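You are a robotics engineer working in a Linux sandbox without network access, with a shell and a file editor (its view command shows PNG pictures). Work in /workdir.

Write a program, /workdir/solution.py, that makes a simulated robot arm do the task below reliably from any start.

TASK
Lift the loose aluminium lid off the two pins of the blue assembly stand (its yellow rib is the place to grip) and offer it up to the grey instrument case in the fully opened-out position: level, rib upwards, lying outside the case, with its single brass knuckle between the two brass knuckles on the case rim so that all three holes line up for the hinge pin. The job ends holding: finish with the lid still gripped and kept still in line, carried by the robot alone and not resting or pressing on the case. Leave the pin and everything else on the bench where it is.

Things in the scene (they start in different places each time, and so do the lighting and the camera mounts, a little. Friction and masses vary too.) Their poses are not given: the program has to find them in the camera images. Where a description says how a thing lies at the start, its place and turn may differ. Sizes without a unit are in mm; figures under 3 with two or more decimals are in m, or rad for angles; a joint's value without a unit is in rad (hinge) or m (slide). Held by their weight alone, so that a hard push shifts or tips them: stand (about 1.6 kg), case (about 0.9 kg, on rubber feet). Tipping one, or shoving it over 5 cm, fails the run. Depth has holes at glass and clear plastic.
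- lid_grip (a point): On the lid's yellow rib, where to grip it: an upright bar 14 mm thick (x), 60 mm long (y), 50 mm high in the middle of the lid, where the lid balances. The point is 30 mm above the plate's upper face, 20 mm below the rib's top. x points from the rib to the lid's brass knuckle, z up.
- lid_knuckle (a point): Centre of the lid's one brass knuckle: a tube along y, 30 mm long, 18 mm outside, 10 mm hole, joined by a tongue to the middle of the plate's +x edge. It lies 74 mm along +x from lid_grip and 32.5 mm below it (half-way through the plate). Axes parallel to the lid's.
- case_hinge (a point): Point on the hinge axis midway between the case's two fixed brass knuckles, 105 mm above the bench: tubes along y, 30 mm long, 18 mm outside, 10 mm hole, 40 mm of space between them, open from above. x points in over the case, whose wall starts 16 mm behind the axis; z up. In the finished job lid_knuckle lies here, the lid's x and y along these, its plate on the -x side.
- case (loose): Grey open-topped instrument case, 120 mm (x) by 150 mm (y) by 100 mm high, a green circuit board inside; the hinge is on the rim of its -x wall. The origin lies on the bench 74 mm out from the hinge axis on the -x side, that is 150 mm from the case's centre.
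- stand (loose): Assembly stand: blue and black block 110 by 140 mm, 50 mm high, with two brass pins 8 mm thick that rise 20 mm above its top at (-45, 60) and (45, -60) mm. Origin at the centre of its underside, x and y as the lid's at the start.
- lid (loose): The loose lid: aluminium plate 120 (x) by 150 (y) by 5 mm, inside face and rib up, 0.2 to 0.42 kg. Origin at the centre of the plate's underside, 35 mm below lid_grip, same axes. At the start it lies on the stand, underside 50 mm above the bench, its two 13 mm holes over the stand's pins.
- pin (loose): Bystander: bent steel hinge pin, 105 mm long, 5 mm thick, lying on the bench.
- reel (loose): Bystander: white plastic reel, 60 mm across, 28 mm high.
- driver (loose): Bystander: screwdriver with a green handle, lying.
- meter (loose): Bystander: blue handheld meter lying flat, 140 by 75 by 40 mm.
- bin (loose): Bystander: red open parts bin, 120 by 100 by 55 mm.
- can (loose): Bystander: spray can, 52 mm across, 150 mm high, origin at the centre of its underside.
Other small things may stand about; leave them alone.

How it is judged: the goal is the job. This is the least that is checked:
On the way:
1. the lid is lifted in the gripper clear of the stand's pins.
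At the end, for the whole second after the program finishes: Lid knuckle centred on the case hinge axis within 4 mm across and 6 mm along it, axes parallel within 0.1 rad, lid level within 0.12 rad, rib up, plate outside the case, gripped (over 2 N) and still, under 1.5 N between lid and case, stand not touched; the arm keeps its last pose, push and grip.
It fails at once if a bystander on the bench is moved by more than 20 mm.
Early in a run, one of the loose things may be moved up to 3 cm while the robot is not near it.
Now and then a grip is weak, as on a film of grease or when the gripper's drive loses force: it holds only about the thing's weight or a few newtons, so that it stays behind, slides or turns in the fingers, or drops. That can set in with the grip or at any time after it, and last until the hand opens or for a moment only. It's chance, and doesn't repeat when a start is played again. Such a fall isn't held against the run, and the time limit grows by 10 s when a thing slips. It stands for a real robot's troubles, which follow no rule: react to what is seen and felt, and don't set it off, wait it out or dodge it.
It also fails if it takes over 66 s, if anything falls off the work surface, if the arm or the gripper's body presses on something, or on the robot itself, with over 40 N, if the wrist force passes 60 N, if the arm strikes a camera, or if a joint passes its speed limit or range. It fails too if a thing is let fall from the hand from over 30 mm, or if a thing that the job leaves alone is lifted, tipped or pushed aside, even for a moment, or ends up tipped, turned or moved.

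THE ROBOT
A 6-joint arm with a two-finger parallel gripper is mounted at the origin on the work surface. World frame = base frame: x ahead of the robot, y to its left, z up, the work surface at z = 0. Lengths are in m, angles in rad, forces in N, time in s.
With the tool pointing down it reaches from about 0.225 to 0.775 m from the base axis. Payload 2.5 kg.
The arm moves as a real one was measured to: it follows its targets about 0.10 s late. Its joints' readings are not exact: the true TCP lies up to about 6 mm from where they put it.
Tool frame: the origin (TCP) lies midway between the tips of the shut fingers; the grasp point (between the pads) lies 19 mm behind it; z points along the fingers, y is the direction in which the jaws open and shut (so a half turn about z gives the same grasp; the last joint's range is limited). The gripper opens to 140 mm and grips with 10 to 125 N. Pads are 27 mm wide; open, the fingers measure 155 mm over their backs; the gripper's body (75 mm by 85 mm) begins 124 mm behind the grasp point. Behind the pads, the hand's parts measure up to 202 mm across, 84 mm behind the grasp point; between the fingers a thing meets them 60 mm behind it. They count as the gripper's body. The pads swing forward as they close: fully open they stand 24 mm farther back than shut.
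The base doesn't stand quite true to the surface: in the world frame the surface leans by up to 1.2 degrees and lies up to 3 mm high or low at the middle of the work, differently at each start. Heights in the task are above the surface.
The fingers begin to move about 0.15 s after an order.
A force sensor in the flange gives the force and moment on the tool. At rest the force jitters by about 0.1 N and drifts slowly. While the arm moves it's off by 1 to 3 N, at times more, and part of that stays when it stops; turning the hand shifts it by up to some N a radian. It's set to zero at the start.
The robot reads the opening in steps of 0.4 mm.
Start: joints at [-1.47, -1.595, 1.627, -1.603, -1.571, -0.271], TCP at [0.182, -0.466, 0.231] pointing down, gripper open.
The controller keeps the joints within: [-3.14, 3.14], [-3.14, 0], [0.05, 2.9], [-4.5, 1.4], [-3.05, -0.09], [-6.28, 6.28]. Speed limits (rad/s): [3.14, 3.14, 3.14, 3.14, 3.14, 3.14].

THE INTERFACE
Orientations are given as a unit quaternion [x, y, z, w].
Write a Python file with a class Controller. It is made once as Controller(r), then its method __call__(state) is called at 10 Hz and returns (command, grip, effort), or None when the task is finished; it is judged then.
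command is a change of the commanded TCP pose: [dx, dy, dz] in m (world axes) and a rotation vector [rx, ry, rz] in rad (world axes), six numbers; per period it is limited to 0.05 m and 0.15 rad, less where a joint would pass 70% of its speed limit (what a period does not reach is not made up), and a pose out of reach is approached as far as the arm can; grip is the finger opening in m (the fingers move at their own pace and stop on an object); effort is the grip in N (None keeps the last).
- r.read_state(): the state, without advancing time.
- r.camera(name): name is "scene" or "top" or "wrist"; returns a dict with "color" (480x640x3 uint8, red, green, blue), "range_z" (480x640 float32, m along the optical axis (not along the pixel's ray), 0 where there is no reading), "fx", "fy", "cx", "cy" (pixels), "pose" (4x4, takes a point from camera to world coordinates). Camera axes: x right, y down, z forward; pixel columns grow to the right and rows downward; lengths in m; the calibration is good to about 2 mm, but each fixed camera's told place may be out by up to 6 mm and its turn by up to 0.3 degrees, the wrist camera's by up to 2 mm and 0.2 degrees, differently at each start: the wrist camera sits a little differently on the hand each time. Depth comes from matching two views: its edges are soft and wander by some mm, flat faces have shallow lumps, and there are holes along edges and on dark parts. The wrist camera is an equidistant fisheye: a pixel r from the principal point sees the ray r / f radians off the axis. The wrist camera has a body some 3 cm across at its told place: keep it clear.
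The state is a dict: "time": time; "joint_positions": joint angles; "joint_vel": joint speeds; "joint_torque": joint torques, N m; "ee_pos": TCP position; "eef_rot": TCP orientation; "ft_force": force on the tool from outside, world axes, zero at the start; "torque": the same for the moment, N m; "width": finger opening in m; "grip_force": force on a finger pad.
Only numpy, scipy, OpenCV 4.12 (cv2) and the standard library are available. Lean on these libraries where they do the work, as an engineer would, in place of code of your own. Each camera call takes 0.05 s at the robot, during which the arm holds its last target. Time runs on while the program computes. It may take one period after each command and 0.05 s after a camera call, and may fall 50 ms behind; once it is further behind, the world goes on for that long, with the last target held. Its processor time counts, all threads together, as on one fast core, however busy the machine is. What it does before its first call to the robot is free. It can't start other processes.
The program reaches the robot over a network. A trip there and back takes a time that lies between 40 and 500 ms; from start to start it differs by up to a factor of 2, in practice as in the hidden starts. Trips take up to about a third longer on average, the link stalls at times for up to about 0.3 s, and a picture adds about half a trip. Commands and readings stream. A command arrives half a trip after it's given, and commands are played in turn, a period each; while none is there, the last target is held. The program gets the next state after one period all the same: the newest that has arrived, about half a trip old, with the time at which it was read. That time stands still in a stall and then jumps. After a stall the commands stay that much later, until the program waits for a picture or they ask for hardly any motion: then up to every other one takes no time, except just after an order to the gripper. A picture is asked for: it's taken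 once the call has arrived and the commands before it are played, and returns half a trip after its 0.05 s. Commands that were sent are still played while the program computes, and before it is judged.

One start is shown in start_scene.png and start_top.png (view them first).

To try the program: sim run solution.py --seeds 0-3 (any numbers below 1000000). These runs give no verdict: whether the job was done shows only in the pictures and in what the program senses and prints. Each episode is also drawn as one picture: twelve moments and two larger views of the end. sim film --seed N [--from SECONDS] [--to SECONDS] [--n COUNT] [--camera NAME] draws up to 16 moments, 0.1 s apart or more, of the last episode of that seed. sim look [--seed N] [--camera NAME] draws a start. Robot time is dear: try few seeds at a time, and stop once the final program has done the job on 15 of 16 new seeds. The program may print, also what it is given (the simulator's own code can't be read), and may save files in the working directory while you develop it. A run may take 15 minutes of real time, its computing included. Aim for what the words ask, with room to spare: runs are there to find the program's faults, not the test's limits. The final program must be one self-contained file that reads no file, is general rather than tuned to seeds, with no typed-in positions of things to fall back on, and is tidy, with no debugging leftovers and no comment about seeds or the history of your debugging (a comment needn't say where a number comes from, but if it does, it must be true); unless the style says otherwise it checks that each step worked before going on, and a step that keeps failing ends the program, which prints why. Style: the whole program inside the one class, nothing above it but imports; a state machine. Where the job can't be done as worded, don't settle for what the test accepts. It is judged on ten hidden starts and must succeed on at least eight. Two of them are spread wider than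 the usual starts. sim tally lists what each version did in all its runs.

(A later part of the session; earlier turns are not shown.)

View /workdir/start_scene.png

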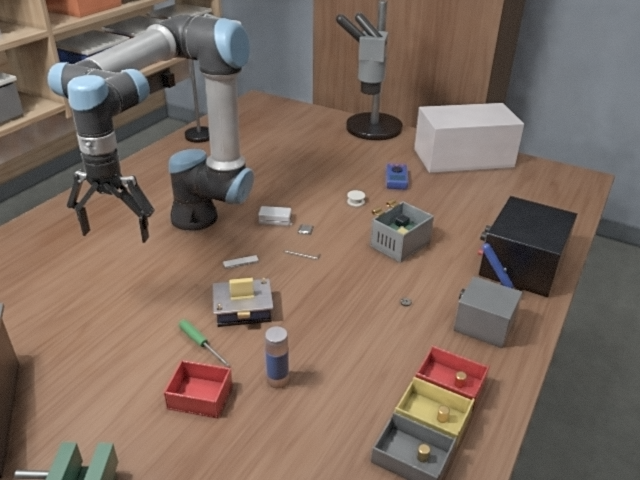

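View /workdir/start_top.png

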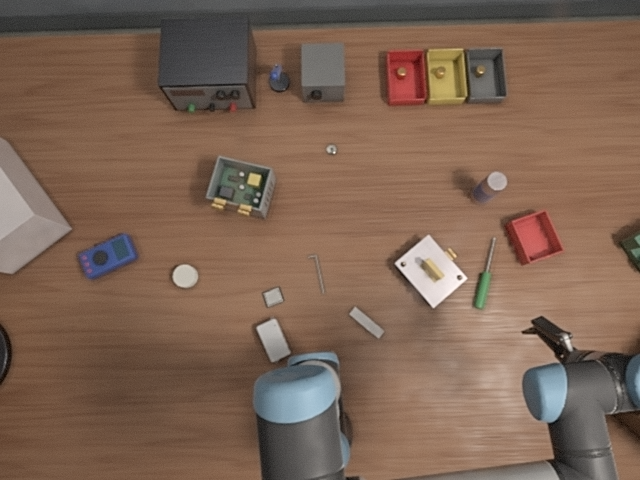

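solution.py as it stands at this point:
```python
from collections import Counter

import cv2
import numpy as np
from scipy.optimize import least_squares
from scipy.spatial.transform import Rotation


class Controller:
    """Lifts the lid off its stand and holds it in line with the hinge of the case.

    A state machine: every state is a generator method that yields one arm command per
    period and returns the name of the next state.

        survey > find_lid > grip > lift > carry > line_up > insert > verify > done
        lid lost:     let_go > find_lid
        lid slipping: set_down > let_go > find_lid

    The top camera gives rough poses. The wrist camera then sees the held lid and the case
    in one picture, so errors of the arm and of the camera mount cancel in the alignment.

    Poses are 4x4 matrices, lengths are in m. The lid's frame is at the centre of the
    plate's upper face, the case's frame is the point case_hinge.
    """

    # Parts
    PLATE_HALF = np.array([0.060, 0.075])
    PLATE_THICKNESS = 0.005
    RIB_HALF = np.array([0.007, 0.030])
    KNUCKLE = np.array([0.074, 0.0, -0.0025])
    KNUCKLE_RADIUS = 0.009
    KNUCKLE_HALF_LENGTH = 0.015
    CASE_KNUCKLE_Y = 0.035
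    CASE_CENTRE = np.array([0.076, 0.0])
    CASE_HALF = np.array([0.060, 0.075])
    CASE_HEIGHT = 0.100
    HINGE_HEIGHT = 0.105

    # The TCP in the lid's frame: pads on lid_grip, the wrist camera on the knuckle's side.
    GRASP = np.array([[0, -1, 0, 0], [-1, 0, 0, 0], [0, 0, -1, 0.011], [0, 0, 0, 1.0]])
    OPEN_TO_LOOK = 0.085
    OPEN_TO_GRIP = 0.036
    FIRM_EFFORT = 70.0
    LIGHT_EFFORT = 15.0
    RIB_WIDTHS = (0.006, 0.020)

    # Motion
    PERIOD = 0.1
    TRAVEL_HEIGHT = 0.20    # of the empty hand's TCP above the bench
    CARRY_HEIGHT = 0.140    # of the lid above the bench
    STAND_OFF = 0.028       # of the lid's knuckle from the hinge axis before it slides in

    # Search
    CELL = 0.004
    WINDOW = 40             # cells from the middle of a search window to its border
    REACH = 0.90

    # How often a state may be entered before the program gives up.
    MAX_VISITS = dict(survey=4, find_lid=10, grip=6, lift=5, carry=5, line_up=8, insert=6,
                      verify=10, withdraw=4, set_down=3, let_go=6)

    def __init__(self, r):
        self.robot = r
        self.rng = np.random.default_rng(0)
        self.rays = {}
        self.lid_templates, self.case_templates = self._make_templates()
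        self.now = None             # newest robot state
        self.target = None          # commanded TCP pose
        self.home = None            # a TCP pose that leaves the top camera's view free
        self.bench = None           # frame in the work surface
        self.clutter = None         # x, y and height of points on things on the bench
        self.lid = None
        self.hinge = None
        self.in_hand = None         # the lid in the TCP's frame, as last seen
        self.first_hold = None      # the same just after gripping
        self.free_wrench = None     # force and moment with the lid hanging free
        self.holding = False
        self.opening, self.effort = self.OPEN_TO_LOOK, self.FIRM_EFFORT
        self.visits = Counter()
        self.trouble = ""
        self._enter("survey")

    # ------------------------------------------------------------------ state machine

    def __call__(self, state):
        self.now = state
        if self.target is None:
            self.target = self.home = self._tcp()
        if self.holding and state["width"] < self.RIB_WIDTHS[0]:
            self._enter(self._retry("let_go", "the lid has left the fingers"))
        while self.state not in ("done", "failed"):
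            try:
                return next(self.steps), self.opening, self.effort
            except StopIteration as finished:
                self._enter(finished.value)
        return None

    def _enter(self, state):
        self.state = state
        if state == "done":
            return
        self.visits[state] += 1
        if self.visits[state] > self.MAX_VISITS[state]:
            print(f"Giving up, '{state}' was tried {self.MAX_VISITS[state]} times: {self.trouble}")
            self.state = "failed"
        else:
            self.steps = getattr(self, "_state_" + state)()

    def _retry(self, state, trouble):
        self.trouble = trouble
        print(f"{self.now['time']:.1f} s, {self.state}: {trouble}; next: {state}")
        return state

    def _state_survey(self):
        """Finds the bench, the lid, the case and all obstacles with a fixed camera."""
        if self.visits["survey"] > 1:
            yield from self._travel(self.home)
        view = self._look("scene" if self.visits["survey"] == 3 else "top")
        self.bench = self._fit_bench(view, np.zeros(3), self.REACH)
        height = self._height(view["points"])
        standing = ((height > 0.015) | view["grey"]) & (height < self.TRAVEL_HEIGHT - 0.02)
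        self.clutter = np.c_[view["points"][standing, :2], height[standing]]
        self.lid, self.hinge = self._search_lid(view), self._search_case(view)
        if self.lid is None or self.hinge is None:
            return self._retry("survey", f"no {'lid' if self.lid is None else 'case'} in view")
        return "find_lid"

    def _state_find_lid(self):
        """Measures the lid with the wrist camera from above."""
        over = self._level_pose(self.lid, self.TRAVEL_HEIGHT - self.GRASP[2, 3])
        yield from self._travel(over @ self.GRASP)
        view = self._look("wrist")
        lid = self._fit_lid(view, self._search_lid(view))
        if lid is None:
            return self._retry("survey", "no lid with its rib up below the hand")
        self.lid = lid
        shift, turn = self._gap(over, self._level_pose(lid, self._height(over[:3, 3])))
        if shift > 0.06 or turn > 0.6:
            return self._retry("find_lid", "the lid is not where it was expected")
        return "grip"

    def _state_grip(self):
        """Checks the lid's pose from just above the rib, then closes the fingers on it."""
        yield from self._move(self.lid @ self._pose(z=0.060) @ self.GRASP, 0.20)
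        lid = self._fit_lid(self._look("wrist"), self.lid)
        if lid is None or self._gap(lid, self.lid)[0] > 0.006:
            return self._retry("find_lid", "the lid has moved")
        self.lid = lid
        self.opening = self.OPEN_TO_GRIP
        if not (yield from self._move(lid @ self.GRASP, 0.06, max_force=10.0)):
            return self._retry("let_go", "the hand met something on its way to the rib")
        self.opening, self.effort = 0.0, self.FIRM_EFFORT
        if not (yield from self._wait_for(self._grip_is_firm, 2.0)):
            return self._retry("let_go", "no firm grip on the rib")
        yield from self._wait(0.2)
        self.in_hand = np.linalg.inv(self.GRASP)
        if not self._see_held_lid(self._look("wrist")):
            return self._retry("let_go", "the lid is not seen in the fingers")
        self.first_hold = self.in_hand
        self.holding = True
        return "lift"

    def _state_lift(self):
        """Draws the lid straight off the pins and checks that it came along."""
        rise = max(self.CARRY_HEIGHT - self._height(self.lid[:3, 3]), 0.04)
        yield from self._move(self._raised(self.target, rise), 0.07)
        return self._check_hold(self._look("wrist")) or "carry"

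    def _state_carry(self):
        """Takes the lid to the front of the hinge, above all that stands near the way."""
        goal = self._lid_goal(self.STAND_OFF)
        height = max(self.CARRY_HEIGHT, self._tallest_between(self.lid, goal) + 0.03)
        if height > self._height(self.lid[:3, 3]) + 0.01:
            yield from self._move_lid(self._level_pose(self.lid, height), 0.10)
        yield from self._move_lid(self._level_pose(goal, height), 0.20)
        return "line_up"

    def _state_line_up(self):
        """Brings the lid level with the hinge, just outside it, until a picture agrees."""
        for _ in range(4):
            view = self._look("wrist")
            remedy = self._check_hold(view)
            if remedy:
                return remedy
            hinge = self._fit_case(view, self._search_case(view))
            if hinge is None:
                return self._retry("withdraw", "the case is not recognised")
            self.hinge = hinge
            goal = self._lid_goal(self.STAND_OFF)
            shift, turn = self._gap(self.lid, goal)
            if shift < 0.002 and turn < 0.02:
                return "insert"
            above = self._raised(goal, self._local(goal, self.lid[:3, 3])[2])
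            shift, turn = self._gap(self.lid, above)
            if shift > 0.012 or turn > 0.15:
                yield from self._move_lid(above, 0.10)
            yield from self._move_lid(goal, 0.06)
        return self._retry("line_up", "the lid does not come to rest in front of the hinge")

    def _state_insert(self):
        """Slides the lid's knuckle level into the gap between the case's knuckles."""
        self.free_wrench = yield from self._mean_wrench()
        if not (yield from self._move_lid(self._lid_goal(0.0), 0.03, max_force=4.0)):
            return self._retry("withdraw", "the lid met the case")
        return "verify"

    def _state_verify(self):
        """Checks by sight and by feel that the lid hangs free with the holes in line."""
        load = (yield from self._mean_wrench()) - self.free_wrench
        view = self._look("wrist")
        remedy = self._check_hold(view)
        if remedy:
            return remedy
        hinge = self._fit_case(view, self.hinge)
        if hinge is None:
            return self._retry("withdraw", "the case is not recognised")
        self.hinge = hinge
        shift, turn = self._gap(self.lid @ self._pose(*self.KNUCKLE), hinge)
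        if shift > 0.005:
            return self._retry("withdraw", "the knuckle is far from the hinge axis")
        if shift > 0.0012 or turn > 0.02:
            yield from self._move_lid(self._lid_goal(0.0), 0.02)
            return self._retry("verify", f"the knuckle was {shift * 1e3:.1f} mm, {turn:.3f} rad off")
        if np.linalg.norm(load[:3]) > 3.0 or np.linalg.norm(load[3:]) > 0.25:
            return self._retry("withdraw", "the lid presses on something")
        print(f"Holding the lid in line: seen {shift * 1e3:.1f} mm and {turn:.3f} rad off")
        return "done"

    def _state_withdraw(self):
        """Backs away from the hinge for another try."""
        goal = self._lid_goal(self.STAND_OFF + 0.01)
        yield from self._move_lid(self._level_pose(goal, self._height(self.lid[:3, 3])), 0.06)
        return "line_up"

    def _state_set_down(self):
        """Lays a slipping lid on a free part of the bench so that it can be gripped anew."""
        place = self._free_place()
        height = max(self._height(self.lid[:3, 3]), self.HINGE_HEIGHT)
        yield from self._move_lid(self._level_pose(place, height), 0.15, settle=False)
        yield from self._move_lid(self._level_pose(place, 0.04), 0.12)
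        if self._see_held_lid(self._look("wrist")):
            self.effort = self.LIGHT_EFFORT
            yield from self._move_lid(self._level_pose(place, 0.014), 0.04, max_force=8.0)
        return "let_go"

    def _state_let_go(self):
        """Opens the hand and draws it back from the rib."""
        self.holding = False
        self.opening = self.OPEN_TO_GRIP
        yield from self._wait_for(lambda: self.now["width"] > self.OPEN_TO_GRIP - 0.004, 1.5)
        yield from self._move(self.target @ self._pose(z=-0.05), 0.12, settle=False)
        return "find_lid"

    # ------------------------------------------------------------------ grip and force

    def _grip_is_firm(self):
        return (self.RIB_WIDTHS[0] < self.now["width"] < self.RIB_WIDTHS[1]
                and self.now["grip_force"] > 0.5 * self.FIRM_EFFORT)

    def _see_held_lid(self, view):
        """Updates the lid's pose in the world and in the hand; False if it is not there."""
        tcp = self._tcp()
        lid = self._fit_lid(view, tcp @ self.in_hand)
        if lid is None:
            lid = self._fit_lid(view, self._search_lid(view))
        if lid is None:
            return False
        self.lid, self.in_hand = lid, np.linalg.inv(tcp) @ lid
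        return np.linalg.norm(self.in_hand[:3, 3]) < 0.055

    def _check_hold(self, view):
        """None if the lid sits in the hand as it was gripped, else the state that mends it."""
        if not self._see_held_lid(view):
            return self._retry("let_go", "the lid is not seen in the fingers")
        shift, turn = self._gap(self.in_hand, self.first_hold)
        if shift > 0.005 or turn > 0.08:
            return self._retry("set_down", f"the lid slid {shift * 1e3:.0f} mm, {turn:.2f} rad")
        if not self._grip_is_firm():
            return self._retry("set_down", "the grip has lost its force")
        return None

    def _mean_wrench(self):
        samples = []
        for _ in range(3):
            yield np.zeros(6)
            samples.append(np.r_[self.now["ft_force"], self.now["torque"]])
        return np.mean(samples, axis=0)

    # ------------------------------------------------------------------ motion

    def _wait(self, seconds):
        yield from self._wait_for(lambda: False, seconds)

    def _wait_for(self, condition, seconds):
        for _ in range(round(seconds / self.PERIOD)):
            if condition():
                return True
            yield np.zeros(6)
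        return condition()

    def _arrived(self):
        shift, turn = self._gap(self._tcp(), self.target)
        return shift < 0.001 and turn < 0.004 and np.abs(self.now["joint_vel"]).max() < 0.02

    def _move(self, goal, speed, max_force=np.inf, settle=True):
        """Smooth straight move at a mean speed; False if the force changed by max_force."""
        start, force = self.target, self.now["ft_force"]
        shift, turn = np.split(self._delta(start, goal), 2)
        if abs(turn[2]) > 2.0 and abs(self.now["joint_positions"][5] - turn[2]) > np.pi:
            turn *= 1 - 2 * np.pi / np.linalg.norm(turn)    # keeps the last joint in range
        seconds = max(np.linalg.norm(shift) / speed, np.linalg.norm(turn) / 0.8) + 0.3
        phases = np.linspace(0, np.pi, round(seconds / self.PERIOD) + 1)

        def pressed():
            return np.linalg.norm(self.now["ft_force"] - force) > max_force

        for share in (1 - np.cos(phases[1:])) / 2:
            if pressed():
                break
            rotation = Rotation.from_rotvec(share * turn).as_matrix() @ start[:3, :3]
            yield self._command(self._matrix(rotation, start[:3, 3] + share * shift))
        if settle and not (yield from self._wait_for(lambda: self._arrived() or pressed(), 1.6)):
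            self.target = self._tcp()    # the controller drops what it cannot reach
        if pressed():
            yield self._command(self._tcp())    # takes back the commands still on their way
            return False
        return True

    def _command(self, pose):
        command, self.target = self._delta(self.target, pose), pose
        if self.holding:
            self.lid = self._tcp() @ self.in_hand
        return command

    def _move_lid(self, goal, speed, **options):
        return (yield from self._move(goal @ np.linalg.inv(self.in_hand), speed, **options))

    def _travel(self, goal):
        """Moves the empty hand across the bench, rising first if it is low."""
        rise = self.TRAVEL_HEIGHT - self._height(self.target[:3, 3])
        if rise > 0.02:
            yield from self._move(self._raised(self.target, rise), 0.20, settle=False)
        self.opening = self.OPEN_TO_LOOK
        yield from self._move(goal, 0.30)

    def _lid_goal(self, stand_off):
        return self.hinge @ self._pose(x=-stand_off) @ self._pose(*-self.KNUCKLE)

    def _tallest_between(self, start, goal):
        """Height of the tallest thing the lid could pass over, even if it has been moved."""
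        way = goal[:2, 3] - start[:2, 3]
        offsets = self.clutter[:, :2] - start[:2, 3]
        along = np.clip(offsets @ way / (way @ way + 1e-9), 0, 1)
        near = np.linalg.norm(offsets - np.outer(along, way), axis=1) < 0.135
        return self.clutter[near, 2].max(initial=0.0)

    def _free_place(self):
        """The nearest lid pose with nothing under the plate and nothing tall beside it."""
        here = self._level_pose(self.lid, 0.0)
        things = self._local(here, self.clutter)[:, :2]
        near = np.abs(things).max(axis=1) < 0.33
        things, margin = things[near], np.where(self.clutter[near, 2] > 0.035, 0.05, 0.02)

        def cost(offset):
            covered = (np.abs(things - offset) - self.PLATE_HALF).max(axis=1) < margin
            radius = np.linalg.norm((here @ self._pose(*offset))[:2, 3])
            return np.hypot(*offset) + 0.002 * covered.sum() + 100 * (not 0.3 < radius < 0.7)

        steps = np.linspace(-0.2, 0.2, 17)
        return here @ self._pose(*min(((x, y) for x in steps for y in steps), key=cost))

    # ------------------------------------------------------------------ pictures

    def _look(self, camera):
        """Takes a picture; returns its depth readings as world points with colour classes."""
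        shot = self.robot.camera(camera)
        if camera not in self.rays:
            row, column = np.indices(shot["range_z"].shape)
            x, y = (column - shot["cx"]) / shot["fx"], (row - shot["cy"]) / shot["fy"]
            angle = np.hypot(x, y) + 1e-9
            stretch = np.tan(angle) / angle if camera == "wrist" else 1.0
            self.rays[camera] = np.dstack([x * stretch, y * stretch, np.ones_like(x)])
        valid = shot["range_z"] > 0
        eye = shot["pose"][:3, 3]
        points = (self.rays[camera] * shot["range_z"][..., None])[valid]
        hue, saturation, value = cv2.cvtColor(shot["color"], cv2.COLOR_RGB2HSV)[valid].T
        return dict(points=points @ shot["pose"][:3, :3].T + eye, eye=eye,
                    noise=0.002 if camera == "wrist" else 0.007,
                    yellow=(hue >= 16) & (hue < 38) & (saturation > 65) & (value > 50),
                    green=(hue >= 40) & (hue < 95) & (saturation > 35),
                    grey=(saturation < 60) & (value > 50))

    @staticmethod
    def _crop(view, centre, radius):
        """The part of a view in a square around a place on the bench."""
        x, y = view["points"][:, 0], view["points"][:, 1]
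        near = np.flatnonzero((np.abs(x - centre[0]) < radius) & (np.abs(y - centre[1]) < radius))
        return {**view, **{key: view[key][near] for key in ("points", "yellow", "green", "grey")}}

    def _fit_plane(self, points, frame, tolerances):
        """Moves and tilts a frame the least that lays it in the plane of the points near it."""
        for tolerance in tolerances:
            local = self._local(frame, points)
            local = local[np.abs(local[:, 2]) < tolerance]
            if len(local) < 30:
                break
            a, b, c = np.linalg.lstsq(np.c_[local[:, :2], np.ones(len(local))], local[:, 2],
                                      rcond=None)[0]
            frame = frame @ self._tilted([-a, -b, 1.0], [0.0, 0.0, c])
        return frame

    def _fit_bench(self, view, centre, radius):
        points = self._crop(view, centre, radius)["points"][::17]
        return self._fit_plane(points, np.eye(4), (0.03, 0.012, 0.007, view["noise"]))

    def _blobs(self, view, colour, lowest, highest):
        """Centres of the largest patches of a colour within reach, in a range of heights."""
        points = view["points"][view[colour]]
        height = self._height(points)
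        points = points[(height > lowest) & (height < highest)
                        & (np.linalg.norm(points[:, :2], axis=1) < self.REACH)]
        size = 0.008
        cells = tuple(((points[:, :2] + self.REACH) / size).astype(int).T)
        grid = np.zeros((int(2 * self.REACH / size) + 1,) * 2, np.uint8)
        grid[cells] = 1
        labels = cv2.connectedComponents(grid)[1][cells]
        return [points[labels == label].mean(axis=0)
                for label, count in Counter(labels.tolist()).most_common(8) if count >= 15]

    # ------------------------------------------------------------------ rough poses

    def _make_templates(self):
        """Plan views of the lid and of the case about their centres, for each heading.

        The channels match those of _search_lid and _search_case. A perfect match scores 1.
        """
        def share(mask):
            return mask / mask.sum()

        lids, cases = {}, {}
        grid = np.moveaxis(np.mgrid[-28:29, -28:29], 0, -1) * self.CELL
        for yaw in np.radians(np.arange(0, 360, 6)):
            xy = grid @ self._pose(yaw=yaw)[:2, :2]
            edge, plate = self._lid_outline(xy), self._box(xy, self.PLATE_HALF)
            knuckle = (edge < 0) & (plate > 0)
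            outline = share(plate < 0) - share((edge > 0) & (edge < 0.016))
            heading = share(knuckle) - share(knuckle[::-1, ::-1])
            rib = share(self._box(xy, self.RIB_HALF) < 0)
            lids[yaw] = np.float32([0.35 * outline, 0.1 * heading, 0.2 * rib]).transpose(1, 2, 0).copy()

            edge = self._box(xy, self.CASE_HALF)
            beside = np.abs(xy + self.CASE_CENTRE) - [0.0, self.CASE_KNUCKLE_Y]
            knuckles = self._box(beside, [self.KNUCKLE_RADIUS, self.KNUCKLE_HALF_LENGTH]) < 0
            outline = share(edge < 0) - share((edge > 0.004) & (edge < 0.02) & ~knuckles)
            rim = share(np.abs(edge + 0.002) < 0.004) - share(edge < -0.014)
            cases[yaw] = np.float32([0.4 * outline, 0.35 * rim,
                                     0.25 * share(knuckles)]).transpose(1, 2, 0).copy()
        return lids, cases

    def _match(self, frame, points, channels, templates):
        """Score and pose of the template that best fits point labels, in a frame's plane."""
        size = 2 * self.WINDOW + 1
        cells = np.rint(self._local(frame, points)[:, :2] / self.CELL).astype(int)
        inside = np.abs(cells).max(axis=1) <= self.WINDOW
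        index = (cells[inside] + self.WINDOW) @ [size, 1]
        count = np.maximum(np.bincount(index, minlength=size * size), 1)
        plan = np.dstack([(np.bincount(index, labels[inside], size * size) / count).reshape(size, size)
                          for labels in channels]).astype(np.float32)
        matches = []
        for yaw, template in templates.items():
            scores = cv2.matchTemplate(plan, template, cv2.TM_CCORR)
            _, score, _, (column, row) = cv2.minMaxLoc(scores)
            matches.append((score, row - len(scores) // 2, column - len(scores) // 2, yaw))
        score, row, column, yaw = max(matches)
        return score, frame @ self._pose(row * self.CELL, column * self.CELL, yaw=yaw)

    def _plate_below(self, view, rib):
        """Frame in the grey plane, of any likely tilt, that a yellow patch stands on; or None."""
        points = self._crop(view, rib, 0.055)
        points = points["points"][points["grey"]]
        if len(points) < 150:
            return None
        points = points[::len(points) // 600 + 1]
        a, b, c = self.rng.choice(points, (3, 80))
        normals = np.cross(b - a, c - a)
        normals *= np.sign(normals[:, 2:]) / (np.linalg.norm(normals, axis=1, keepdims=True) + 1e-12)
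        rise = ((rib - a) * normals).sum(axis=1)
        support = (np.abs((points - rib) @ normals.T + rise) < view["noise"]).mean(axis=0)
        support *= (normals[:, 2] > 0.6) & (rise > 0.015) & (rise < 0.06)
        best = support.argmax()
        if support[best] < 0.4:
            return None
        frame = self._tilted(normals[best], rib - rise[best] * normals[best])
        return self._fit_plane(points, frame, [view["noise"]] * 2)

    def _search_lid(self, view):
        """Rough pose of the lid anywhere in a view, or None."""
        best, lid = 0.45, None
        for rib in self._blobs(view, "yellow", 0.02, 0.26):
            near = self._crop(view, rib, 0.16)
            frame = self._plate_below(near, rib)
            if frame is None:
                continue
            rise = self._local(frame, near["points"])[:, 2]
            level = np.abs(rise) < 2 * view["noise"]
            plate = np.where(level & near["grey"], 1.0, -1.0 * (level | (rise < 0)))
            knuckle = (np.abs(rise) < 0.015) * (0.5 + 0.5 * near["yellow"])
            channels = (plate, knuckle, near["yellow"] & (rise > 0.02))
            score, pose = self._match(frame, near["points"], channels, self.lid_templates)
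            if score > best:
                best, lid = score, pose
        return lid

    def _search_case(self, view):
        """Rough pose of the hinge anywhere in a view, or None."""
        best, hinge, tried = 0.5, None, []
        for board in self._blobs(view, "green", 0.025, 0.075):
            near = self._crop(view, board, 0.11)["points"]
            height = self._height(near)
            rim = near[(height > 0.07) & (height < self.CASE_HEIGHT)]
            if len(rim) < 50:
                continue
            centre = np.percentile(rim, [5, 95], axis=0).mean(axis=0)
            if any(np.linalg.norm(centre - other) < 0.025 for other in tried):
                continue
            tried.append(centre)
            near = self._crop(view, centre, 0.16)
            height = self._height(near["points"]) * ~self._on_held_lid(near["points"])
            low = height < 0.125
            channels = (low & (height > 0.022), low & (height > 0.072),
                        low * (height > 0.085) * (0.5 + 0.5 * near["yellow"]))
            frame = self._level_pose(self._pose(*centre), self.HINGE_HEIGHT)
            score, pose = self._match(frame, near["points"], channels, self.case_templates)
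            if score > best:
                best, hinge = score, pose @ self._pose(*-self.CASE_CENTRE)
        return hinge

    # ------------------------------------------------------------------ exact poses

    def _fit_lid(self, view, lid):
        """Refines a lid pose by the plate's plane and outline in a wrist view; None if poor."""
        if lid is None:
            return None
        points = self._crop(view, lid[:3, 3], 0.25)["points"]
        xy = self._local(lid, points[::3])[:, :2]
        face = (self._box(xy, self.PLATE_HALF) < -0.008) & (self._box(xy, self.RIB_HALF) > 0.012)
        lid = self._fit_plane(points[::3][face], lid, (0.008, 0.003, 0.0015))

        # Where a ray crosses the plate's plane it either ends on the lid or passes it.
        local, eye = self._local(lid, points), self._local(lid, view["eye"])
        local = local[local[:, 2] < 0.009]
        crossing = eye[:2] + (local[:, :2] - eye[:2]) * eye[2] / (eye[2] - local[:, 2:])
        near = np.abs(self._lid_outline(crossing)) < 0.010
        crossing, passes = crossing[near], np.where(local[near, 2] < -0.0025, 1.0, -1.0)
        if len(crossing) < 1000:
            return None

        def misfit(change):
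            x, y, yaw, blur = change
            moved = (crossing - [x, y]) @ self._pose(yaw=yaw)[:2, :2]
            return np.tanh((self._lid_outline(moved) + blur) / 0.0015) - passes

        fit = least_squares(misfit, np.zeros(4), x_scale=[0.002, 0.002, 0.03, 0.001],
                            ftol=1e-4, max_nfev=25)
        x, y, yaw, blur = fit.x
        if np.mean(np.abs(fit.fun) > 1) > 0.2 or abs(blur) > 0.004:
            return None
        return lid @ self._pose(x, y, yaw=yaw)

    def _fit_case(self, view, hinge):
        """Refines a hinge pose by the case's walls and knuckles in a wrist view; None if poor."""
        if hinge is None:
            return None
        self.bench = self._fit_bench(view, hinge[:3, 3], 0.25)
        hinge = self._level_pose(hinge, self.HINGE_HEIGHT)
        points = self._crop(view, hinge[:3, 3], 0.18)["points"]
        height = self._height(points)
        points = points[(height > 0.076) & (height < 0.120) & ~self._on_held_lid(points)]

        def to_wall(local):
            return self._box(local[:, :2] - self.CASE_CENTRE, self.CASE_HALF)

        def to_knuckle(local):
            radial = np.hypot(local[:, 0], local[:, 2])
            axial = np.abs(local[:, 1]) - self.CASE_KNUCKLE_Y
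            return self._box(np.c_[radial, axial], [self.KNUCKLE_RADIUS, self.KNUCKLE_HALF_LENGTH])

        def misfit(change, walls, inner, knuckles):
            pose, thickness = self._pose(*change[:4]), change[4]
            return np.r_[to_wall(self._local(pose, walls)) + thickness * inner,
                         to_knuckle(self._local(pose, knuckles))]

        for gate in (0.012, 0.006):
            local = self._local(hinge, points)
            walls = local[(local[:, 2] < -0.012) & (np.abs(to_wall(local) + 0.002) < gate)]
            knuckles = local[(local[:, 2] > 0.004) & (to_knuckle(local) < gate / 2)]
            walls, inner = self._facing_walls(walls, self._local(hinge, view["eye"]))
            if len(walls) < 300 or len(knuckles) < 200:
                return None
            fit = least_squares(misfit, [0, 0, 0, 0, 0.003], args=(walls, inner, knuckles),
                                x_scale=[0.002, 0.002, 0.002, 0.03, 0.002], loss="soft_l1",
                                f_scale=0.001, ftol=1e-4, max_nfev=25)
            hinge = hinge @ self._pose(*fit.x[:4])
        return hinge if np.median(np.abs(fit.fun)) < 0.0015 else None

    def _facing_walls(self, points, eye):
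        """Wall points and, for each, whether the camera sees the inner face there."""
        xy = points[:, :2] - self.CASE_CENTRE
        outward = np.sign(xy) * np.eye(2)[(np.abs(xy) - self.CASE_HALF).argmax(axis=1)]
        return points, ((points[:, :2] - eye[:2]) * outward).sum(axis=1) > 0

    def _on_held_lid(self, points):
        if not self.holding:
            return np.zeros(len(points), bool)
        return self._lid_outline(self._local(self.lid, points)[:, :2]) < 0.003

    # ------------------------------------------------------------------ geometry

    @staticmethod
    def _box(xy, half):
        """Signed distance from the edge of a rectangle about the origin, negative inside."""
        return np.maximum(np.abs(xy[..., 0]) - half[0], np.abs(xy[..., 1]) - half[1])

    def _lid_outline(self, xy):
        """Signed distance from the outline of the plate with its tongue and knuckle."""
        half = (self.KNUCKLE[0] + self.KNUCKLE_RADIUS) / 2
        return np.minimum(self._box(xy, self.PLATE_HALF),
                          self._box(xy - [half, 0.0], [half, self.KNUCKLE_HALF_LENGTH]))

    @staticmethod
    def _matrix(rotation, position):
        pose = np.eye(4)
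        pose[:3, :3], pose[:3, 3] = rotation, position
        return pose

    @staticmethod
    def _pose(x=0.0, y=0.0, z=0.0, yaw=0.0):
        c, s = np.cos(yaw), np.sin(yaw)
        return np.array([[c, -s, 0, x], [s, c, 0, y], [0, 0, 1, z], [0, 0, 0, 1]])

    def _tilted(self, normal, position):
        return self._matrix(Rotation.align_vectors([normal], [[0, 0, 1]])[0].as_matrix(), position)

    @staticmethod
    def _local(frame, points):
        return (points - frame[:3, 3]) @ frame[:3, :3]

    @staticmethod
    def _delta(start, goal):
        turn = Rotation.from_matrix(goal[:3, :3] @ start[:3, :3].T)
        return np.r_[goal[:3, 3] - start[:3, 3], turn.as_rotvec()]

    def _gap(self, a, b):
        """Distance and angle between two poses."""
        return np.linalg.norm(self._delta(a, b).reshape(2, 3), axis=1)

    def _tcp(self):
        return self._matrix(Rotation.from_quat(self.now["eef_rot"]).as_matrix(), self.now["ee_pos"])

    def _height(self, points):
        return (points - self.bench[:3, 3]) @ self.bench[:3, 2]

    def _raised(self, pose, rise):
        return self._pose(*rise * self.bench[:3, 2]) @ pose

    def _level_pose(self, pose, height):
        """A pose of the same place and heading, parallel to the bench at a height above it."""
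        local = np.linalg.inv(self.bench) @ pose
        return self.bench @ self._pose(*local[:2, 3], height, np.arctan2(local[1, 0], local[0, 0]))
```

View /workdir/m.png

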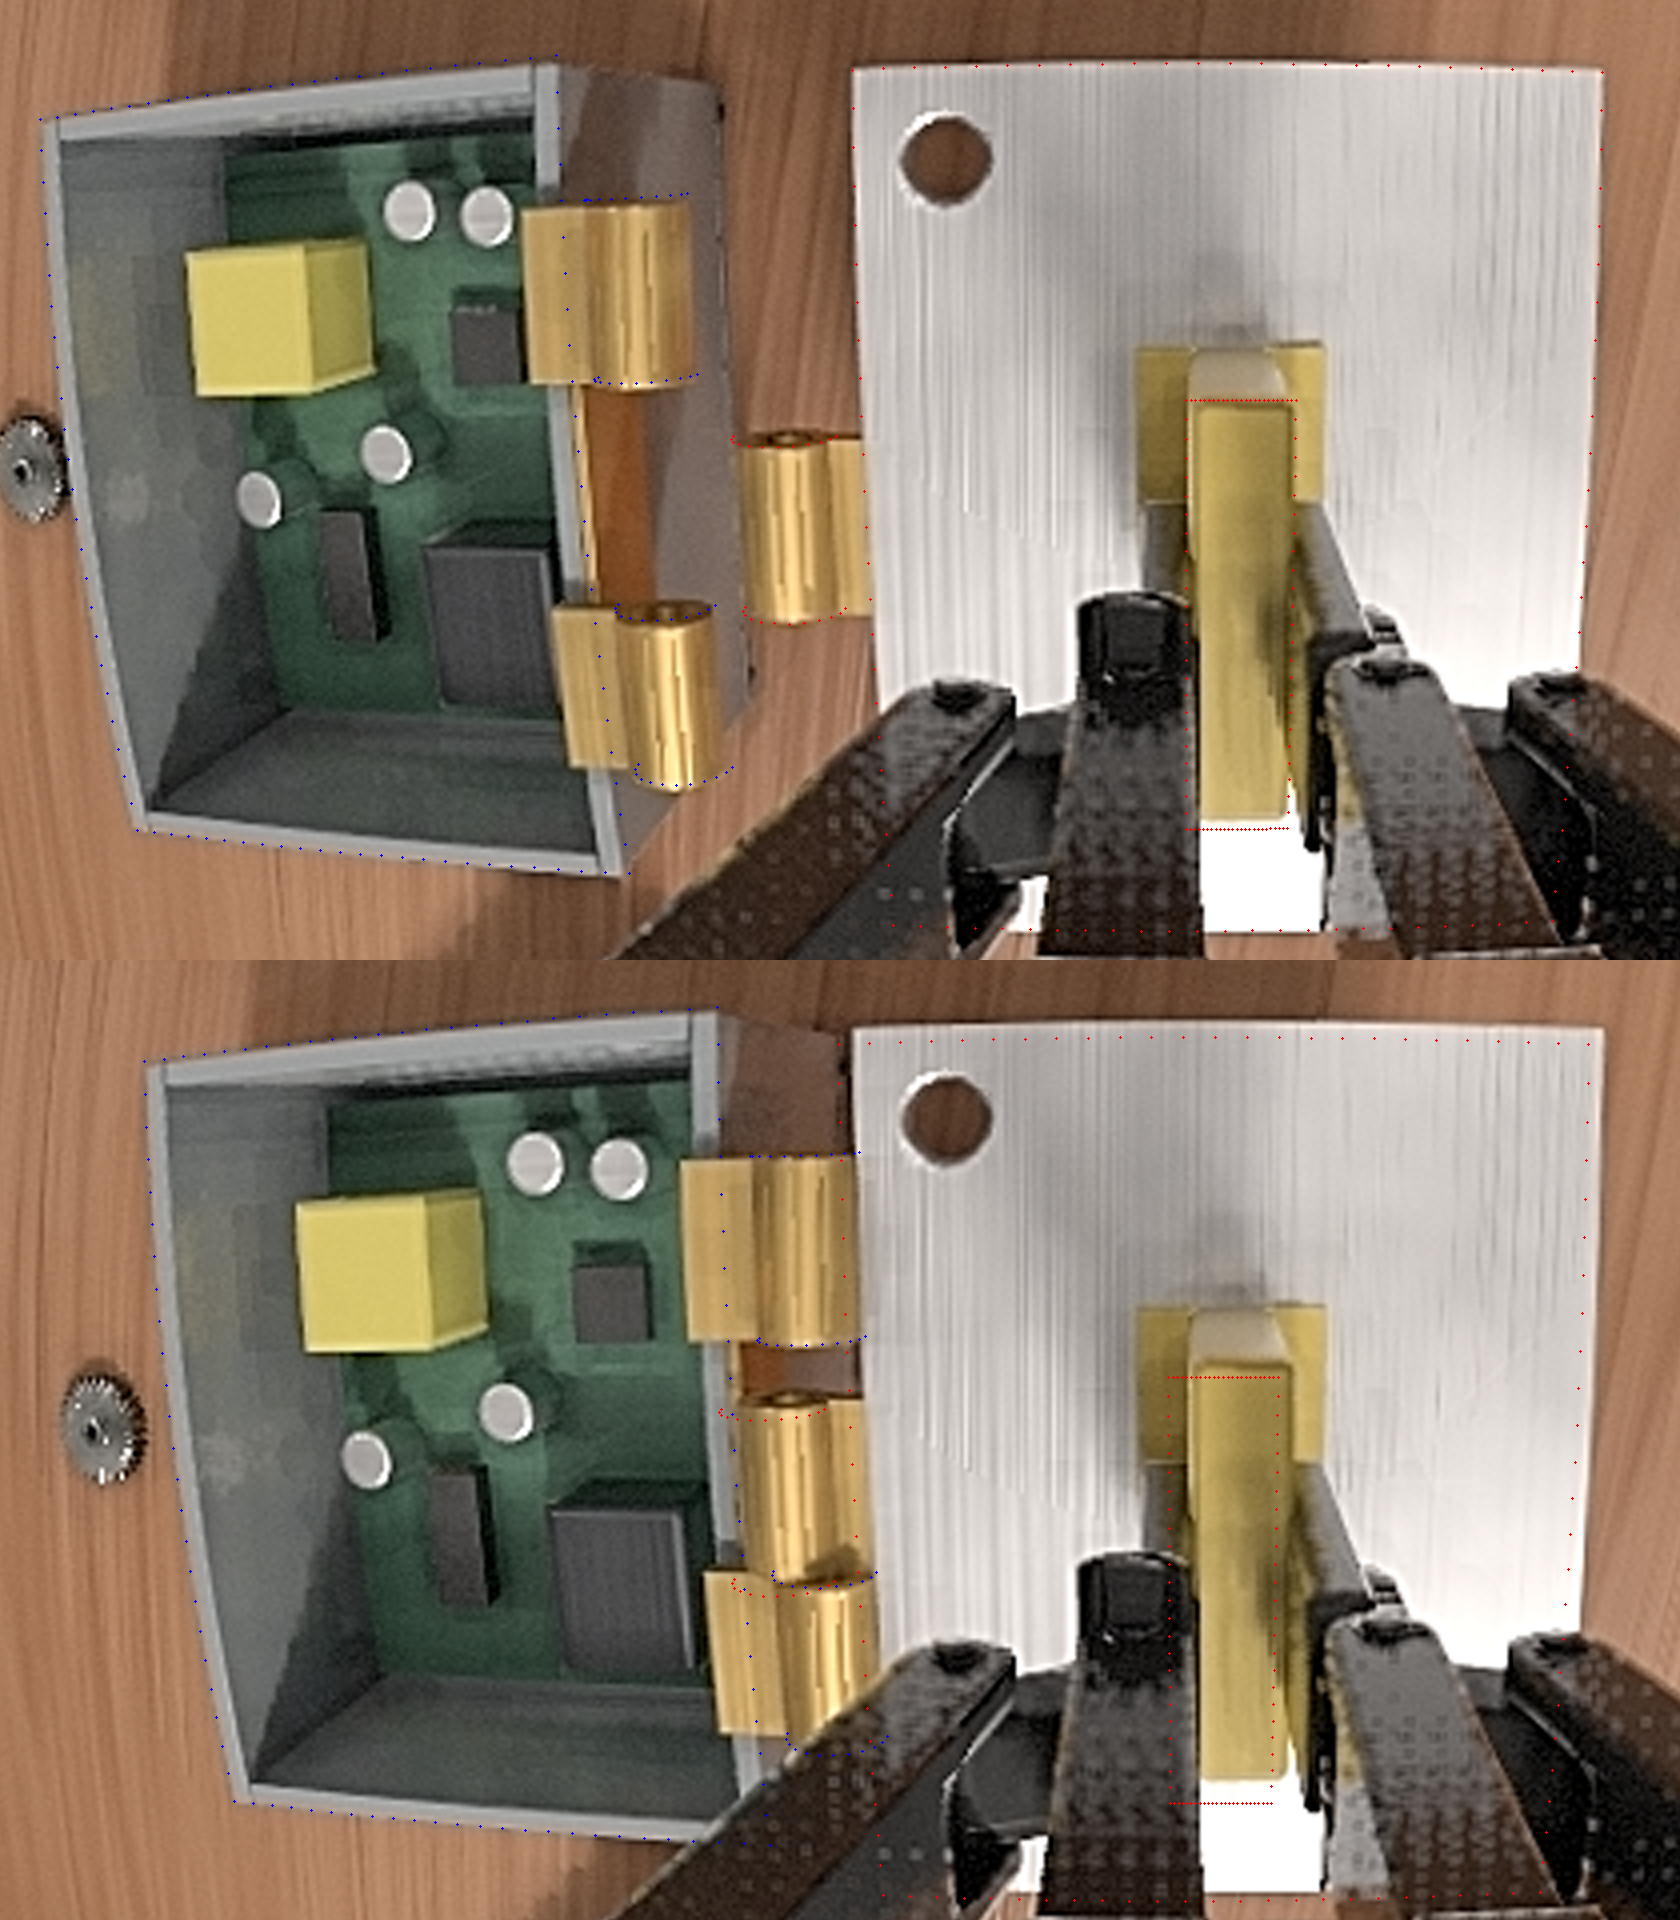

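```bash
cd /workdir; python3 - <<'E'
s=open('solution.py').read()
def rep(a,b):
    global s
    assert s.count(a)==1,a
    s=s.replace(a,b)
rep('''        near = np.abs(self._lid_outline(crossing)) < 0.010
''','''        # The stretch of edge that faces the case's knuckles merges with them in depth.
        by_hinge = (crossing[:, 0] > 0) & (np.abs(crossing[:, 1]) < 0.056)
        near = (np.abs(self._box(crossing, self.PLATE_HALF)) < 0.010) & ~by_hinge
''')
rep("np.tanh((self._lid_outline(moved) + blur)","np.tanh((self._box(moved, self.PLATE_HALF) + blur)")
rep('''self._look("scene" if self.visits["survey"] == 3 else "top")''','self._look("top")')
rep("best, lid = 0.45","best, lid = 0.42")
rep("tried = 0.5,","tried = 0.35,")
rep('''knuckle = (np.abs(rise) < 0.015) * (0.5 + 0.5 * near["yellow"])
            channels = (plate, knuckle, near["yellow"] & (rise > 0.02))''','''knuckle = (rise > -1.5 * view["noise"]) & (rise < 0.015)
            channels = (plate, knuckle * (0.5 + 0.5 * near["yellow"]),
                        near["yellow"] & (rise > 0.02))''')
rep("walls, inner = self._facing_walls(","inner = self._seen_from_inside(")
rep('''_facing_walls(self, points, eye):
        """Wall points and, for each, whether the camera sees the inner face there."""''','''_seen_from_inside(self, points, eye):
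        """For each point on the case's walls, whether the camera sees the inner face there."""''')
rep("return points, ((points","return ((points")
open('solution.py','w').write(s)
E
cat > wrap.txt <<'E'

import pickle as _pk, os as _os
_Base=Controller
class Controller(_Base):
    def __init__(s,r):
        s.log=[];s.pics=[];s.r0=r;s.ev=[];s.n=0;s.fired=0
        class P:
            def camera(_,n):
                c=r.camera(n);s.pics.append(dict(c,name=n,st=s.now,state=s.state,lid=None,hinge=None));return c
        super().__init__(P())
    def _enter(s,st):
        s.n=0
        if s.now: s.ev.append('%s@%.1f'%(st,s.now['time']))
        super()._enter(st)
    def _fit_lid(s,v,l):
        o=super()._fit_lid(v,l);s.pics[-1]['lid']=o
        if VERB:print('   %.1f'%s.now['time'],s.state,'lid in hand',None if o is None else np.round(s._delta(np.eye(4),s.GRASP@np.linalg.inv(s._tcp())@o)*1e3,1),'F%.0f'%s.now['grip_force'])
        return o
    def _fit_case(s,v,l):
        o=super()._fit_case(v,l);s.pics[-1]['hinge']=o
        if VERB or s.state=='verify':print('   %.1f'%s.now['time'],s.state,'knuckle in hinge',None if o is None else np.round(s._delta(np.eye(4),np.linalg.inv(o)@s.lid@s._pose(*s.KNUCKLE))*1e3,1))
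        return o
    def __call__(s,st):
        np.set_printoptions(precision=3,suppress=True,linewidth=150)
        s.log.append(dict(st,state=s.state));s.n+=1
        o=super().__call__(st)
        if o is not None and FAULT:
            if s.state==FAULT[0] and s.n>=FAULT[1] and s.fired<FAULT[2]:
                s.fired+=1;o=(o[0],FAULT[3],o[2])
        if o is None:
            print(' '.join(s.ev))
            if s.free_wrench is not None:print('load',np.r_[st['ft_force'],st['torque']]-s.free_wrench)
            f='/workdir/d/r_%d.pkl'%(s.pics[0]['color'].sum()%10000);print(f);_pk.dump((s.log,s.pics),open(f,'wb'))
        return o
E
cat > dev.sh <<'E'
# usage: dev.sh seeds verbose fault
(cat solution.py; echo "VERB=${2:-0};FAULT=${3:-None}"; cat wrap.txt) > dev.py; sim run dev.py --seeds $1
E
bash dev.sh 0-3 1
```

```text
seed 0: ran (19.91 s, 1.02 s of it while the program computed)
  peaks (forces smoothed over 0.04 s; joint_speed as a share of its limit): {'wrist_N': 4.68, 'joint_speed': 0.52}
  printed:
       3.7 find_lid lid in hand [  -7.9   -7.9 -138.7   -1.9    6.7   54. ] F0
       5.3 grip lid in hand [  0.1  -0.2 -59.9  -1.    0.4  -6.5] F0
       7.8 grip lid in hand [ 0.8 -0.4 -0.1  0.1 -0.8  1.3] F71
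       10.0 lift lid in hand [ 0.8 -0.3 -0.1  0.3 -1.2 -0.4] F70
       12.3 line_up lid in hand [ 0.7 -0.5 -0.1 -0.3 -1.   2.2] F70
       12.3 line_up knuckle in hinge [-19.7  13.1  42.   -6.8  -1.6 -72.7]
       14.8 line_up lid in hand [ 0.8 -0.3 -0.1  0.1 -0.8  1.7] F70
       14.8 line_up knuckle in hinge [-27.5   1.7  -0.5   0.6   1.8  -9.6]
       15.8 line_up lid in hand [ 0.6 -0.6 -0.   0.8 -1.2  0.6] F70
       15.8 line_up knuckle in hinge [-28.4  -0.5  -0.4   1.1   0.3   2. ]
       18.2 verify lid in hand [ 1.  -0.3 -0.   0.8 -0.7 -3.7] F70
       18.2 verify knuckle in hinge [-0.1  0.1 -0.6  0.9  0.8 -4.3]
    Holding the lid in line: seen 0.6 mm and 0.004 rad off
    find_lid@0.0 grip@3.7 lift@7.8 carry@10.0 line_up@12.3 insert@15.8 verify@17.9 done@18.2
    load [-0.638 -0.394 -0.025 -0.017 -0.002  0.006]
    /workdir/d/r_7477.pkl
seed 1: ran (18.13 s, 0.91 s of it while the program computed)
  peaks (forces smoothed over 0.04 s; joint_speed as a share of its limit): {'wrist_N': 5.96, 'joint_speed': 0.29}
  printed:
       2.6 find_lid lid in hand [   1.9   -1.5 -130.7    4.3    0.5   -8.4] F0
       4.0 grip lid in hand [ -0.5  -0.5 -59.8  -0.2  -0.9   2.1] F0
       6.3 grip lid in hand [ 2.4 -0.2 -0.   1.6  0.6 -1.4] F71
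       8.2 lift lid in hand [ 2.6  0.1  0.  -0.7 -0.2 -1.3] F70
       11.8 line_up lid in hand [ 2.2 -0.4 -0.1 -0.4  0.7  2.5] F70
       11.8 line_up knuckle in hinge [-49.6  21.1  40.1   3.9  -5.6 -61.5]
       14.2 line_up lid in hand [ 2.3 -0.3 -0.4 -0.8 -0.   0.6] F70
       14.2 line_up knuckle in hinge [-27.6   0.4  -0.7  -1.1   0.4  -0.9]
       16.6 verify lid in hand [ 2.3 -0.6 -0.1  0.1 -0.4 -2.3] F70
       16.6 verify knuckle in hinge [-0.4 -0.4 -0.2  0.7  0.6  0.2]
    Holding the lid in line: seen 0.5 mm and 0.001 rad off
    find_lid@0.0 grip@2.6 lift@6.3 carry@8.2 line_up@11.8 insert@14.2 verify@16.3 done@16.6
    load [-0.617 -0.074 -0.614 -0.014 -0.002 -0.013]
    /workdir/d/r_8115.pkl
seed 2: ran (21.32 s, 0.97 s of it while the program computed)
  peaks (forces smoothed over 0.04 s; joint_speed as a share of its limit): {'wrist_N': 4.72, 'joint_speed': 0.48}
  printed:
       3.8 find_lid lid in hand [ -11.    -2.8 -137.7   -3.7   13.7   -7.1] F0
       5.4 grip lid in hand [  0.1  -0.3 -60.2   0.9   0.9   2.4] F0
       8.0 grip lid in hand [  1.3   0.1  -0.2  -0.3  -0.3 -12.5] F71
       10.2 lift lid in hand [ 1.3  0.2 -0.1 -0.6 -0.7 -8.9] F70
       13.3 line_up lid in hand [ 1.3  0.  -0.2  0.5 -0.1 -9. ] F70
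       13.3 line_up knuckle in hinge [-25.8 -20.   41.9  -3.6  -9.1 -22.4]
       15.8 line_up lid in hand [  1.5   0.1  -0.3  -0.1  -0.7 -14.3] F70
       15.8 line_up knuckle in hinge [-27.9   0.8   0.1  -0.2   0.2  -4.3]
       18.5 verify lid in hand [ 1.1  0.2 -0.3  0.3 -0.3 -8.4] F70
       18.5 verify knuckle in hinge [-0.8  0.9 -0.6  1.1  1.2  5.1]
    19.4 s, verify: the knuckle was 1.4 mm, 0.005 rad off; next: verify
       19.6 verify lid in hand [  1.2   0.2  -0.2   0.8  -0.7 -11.8] F70
       19.6 verify knuckle in hinge [-0.2 -0.5 -0.3  1.5  0.2 -1.4]
    Holding the lid in line: seen 0.6 mm and 0.002 rad off
    find_lid@0.0 grip@3.8 lift@8.0 carry@10.2 line_up@13.3 insert@15.8 verify@18.2 verify@19.4 done@19.6
    load [-0.153  0.298 -0.649  0.009  0.005 -0.01 ]
    /workdir/d/r_2823.pkl
seed 3: ran (17.46 s, 0.87 s of it while the program computed)
  peaks (forces smoothed over 0.04 s; joint_speed as a share of its limit): {'wrist_N': 4.88, 'joint_speed': 0.29}
  printed:
       2.7 find_lid lid in hand [   1.7    9.6 -144.6   12.2   -0.5    4.3] F0
       4.0 grip lid in hand [ -0.3   0.4 -60.3  -0.4   0.1   7.2] F0
       6.3 grip lid in hand [ 0.9 -0.2 -0.3  2.   0.5  2.3] F70
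       8.5 lift lid in hand [ 1.3 -0.6 -0.2  0.5 -0.2 -2.7] F69
       10.9 line_up lid in hand [ 1.1 -0.7 -0.3  0.8  0.1 -1.1] F69
       10.9 line_up knuckle in hinge [-42.8  -4.3  48.7  -6.6  -7.1   6.3]
       13.3 line_up lid in hand [ 1.3 -0.4 -0.6  1.7 -0.3 -2. ] F69
       13.3 line_up knuckle in hinge [-28.2   0.2  -0.3   0.5   0.9   0.4]
       15.8 verify lid in hand [ 1.2 -0.6 -0.3  1.8  0.6 -4.3] F69
       15.8 verify knuckle in hinge [-0.7  0.6 -0.5  0.2  1.9 -6.4]
    Holding the lid in line: seen 1.0 mm and 0.007 rad off
    find_lid@0.0 grip@2.7 lift@6.3 carry@8.5 line_up@10.9 insert@13.3 verify@15.5 done@15.8
    load [-0.336  0.016 -0.488  0.018 -0.007 -0.011]
    /workdir/d/r_826.pkl
seed 0 drawn, picture: /workdir/pics/film_7_0.png
seed 1 drawn, picture: /workdir/pics/film_7_1.png
seed 2 drawn, picture: /workdir/pics/film_7_2.png
seed 3 drawn, picture: /workdir/pics/film_7_3.png
4 run
```

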